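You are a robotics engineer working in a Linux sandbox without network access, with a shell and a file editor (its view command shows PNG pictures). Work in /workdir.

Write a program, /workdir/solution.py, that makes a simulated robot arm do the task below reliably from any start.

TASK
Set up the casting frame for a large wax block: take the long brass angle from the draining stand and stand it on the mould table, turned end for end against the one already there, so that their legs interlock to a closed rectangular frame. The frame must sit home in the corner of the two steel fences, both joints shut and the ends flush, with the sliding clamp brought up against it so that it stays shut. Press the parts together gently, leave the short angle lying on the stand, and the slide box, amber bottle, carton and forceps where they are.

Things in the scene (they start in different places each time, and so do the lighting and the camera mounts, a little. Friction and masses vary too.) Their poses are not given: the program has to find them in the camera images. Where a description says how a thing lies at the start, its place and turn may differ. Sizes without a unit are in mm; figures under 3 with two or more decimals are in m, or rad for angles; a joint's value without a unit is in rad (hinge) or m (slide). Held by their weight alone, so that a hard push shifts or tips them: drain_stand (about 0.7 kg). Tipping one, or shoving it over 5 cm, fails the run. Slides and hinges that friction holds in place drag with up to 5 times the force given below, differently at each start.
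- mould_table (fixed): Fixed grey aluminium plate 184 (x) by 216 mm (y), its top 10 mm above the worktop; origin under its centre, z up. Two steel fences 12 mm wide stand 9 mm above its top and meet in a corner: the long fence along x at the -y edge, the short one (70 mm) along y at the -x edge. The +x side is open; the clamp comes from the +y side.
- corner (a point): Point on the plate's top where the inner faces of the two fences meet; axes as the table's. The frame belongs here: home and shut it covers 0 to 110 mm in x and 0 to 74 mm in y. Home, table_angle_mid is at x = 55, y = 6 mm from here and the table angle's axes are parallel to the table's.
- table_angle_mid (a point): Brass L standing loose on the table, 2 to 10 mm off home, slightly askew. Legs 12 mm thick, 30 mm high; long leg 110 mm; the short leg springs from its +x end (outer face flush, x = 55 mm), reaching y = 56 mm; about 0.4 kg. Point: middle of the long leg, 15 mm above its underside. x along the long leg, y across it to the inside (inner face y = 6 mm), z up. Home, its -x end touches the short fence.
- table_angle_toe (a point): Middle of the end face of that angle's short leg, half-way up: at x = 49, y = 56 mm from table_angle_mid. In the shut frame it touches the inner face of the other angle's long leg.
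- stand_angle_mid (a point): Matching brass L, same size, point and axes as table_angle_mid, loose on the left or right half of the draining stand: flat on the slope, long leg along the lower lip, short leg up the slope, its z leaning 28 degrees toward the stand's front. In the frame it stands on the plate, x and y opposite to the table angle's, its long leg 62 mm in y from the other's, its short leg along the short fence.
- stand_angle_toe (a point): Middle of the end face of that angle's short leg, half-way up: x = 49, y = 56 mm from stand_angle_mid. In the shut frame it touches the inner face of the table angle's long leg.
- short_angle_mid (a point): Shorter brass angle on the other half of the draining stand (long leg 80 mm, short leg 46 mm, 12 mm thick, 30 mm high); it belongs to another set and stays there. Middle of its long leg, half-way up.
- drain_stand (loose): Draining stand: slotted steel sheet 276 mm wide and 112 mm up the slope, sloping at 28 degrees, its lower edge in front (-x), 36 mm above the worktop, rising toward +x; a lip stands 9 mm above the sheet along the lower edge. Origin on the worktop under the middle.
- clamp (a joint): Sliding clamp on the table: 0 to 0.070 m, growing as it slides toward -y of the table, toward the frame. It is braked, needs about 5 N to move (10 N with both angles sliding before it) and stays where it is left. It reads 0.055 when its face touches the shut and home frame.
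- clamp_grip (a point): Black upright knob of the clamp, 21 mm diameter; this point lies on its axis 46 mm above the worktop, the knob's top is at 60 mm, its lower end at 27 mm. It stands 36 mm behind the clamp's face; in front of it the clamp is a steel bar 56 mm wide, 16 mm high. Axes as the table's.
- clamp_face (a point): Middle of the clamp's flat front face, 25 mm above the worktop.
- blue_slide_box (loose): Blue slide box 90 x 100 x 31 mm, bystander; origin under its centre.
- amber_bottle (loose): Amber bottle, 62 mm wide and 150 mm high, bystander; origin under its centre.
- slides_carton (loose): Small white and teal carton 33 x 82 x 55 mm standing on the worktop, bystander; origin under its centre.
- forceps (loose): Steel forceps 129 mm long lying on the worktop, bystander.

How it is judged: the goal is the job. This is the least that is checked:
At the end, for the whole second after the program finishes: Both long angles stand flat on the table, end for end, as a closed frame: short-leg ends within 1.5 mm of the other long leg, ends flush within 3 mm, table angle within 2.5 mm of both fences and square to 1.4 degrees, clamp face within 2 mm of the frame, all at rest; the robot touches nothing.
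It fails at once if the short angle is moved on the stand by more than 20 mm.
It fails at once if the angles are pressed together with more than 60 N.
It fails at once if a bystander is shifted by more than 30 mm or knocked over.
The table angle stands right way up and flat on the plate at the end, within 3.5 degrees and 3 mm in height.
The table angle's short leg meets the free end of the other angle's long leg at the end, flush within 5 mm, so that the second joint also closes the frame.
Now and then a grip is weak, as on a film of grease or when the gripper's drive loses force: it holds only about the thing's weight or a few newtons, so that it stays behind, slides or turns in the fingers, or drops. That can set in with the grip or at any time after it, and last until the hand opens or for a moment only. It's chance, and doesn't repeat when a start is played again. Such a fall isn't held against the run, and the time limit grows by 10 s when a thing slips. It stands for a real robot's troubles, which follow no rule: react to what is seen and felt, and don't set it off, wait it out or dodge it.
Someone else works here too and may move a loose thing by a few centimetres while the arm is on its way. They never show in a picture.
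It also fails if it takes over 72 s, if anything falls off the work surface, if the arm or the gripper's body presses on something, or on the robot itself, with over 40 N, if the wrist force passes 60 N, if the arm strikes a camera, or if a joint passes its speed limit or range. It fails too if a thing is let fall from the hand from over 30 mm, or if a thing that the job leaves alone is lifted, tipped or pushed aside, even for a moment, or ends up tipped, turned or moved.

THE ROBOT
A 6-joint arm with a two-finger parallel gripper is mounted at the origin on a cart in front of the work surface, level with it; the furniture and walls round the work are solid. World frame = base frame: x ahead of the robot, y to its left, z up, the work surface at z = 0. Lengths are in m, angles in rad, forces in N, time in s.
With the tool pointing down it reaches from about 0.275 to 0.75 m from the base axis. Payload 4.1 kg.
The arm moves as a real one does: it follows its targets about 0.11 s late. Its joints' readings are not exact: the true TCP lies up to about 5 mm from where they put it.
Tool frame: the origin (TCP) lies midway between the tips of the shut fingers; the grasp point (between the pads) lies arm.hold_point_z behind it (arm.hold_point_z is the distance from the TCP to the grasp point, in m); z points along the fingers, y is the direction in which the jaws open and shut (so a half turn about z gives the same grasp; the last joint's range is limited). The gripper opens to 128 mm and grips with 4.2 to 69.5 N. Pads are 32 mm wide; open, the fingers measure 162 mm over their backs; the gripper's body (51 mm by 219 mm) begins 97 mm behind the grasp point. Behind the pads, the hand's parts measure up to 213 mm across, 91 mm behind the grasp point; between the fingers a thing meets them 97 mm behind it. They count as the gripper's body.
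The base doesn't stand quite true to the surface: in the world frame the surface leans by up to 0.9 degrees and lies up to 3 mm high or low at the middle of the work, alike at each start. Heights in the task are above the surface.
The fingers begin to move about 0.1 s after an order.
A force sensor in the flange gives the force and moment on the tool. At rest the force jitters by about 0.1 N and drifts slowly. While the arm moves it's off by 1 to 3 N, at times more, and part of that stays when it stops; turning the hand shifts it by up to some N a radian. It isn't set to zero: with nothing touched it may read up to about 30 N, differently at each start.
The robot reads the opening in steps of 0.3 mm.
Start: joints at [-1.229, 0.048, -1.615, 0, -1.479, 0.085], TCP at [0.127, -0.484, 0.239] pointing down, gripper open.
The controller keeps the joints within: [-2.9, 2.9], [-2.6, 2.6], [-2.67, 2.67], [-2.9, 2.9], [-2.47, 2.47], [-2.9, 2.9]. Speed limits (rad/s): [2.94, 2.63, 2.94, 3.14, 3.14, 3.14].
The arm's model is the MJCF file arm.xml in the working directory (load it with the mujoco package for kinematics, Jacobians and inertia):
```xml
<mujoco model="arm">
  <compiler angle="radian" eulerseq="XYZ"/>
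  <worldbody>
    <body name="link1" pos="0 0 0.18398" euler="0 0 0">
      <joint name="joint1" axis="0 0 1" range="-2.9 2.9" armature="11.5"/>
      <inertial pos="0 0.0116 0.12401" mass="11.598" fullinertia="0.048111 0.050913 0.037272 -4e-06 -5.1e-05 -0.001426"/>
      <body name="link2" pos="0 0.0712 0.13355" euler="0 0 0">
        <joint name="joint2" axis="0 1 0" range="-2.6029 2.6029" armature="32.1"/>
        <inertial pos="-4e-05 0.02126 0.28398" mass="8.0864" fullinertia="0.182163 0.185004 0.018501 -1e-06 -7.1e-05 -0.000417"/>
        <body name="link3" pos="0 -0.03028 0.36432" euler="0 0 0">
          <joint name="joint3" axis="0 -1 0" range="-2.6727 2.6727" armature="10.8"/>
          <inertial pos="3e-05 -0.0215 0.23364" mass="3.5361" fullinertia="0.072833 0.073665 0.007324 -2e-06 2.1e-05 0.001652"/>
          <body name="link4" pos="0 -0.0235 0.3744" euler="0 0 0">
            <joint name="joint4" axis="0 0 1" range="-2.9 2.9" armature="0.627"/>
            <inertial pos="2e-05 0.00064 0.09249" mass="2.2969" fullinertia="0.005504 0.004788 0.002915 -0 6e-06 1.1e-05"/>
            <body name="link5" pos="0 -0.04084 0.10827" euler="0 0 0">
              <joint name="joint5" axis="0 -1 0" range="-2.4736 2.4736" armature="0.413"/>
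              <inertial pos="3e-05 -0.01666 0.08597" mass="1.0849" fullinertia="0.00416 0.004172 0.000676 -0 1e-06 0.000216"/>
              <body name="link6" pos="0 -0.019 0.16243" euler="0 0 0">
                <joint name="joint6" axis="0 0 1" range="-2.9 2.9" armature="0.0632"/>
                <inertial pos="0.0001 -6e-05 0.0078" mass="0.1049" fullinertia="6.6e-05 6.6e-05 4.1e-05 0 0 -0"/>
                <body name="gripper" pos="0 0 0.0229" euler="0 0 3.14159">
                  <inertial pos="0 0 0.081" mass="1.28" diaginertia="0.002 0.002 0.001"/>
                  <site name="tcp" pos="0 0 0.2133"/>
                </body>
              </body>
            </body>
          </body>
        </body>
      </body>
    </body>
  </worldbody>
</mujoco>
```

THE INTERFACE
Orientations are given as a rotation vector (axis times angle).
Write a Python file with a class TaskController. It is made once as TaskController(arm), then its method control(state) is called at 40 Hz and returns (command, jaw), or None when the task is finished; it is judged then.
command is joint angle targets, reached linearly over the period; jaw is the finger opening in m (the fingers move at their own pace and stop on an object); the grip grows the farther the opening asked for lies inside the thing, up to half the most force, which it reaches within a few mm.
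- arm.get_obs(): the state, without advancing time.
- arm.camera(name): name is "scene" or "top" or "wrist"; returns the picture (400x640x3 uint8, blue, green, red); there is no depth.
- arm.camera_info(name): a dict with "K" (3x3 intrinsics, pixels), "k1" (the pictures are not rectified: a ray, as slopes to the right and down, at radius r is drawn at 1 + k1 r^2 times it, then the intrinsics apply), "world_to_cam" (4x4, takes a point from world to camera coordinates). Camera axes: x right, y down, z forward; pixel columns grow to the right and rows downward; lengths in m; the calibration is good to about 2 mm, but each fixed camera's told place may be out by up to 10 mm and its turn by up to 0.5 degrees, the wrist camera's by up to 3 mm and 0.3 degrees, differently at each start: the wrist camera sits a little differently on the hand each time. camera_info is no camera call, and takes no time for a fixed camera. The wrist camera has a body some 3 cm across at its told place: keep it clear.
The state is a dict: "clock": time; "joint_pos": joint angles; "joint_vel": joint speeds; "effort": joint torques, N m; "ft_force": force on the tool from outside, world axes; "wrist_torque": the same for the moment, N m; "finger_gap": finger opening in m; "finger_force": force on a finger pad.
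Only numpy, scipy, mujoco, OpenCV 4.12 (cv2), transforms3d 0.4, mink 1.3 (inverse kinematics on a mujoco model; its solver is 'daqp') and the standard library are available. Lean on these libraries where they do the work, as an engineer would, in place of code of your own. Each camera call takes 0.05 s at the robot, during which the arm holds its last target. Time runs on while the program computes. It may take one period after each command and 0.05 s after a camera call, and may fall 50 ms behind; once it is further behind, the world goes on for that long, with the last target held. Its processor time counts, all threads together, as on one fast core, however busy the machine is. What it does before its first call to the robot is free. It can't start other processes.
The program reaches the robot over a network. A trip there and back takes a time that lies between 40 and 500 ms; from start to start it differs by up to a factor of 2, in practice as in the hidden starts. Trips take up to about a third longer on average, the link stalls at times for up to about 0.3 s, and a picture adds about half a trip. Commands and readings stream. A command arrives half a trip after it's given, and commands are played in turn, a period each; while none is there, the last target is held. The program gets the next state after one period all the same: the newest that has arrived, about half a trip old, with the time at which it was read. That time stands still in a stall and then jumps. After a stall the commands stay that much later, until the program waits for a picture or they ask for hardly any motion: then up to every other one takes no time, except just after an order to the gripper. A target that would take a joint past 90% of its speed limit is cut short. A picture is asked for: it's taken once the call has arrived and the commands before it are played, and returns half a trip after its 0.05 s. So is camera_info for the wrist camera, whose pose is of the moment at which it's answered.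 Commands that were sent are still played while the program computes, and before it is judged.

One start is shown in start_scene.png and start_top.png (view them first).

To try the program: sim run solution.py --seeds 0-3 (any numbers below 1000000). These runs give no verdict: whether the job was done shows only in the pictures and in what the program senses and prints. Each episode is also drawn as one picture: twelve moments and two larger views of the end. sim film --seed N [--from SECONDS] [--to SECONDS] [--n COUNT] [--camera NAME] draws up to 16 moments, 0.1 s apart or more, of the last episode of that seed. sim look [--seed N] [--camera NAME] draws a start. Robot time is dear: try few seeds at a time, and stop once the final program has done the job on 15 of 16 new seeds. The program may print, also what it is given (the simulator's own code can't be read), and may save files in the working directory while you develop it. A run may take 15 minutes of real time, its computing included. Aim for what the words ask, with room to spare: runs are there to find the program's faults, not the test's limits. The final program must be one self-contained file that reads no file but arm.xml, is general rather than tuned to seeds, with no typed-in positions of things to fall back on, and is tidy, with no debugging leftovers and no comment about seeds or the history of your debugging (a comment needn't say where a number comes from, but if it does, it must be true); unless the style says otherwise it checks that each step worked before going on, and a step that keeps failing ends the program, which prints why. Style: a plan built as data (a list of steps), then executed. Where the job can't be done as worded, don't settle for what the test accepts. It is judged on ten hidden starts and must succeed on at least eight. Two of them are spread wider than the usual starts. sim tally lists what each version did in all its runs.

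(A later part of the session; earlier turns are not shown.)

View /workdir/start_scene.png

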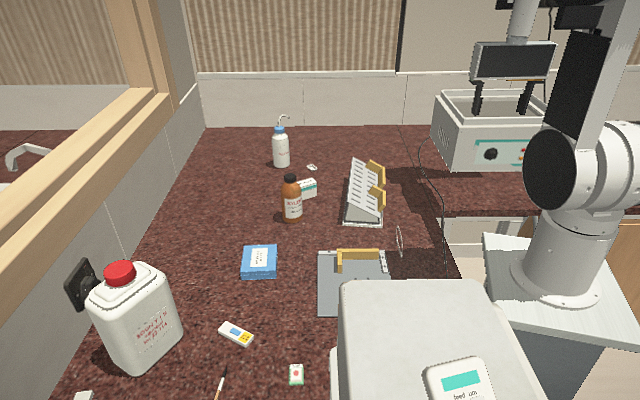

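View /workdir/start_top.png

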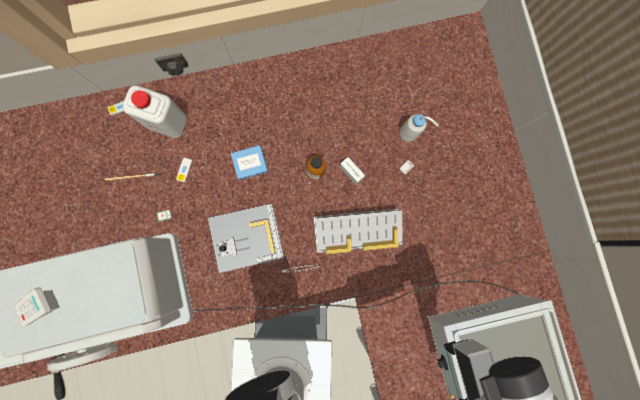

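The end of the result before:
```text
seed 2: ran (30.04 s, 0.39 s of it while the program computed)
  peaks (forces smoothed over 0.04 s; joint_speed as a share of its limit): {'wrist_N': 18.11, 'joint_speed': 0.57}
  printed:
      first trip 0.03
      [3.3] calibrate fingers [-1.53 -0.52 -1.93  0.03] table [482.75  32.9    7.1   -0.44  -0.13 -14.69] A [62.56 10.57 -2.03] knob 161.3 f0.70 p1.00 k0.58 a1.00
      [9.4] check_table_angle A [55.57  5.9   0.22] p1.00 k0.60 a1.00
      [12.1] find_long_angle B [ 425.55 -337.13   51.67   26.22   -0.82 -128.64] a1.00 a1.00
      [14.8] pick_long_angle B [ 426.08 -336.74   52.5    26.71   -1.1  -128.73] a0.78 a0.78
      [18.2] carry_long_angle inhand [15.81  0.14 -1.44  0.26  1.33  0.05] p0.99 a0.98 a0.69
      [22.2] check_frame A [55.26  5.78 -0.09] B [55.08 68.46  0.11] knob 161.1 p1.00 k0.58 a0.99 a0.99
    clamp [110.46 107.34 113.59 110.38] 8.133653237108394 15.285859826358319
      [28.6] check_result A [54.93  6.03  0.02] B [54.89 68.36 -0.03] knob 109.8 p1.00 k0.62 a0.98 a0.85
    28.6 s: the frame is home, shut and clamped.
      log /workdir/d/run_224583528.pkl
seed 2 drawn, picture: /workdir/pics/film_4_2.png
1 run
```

View /workdir/pics/film_4_2.png

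```bash
cd /workdir; cat > sheet.py <<'E'
import sys,pickle,cv2,numpy as np,glob,os
f=sys.argv[1] if len(sys.argv)>1 and sys.argv[1]!='-' else max(glob.glob('d/run_*.pkl'),key=os.path.getmtime)
REC,LOG,T=pickle.load(open(f,'rb'))
idx=[int(a) for a in sys.argv[2:]] or range(1,len(REC))
ims=[]; k=2
for i in idx:
    x=REC[i]; im=cv2.resize(x['im'][:292,120:520],None,fx=k,fy=k,interpolation=cv2.INTER_CUBIC)
    for nm,P,q,cam,uv in x['fits']:
        for p in uv: cv2.circle(im,tuple(np.int32((p-(120,0)+.5)*k*16-8)),12,(255,0,0) if q>.6 else (255,0,255),-1,cv2.LINE_AA,4)
    cv2.putText(im,'%d %s %.1f'%(i,x['tag'],x['st']['clock']),(5,22),0,.7,(0,255,0),2); ims.append(im)
while len(ims)%3: ims.append(0*ims[0])
cv2.imwrite('m.png',np.vstack([np.hstack(ims[i:i+3]) for i in range(0,len(ims),3)]))
E
python sheet.py
```

View /workdir/m.png

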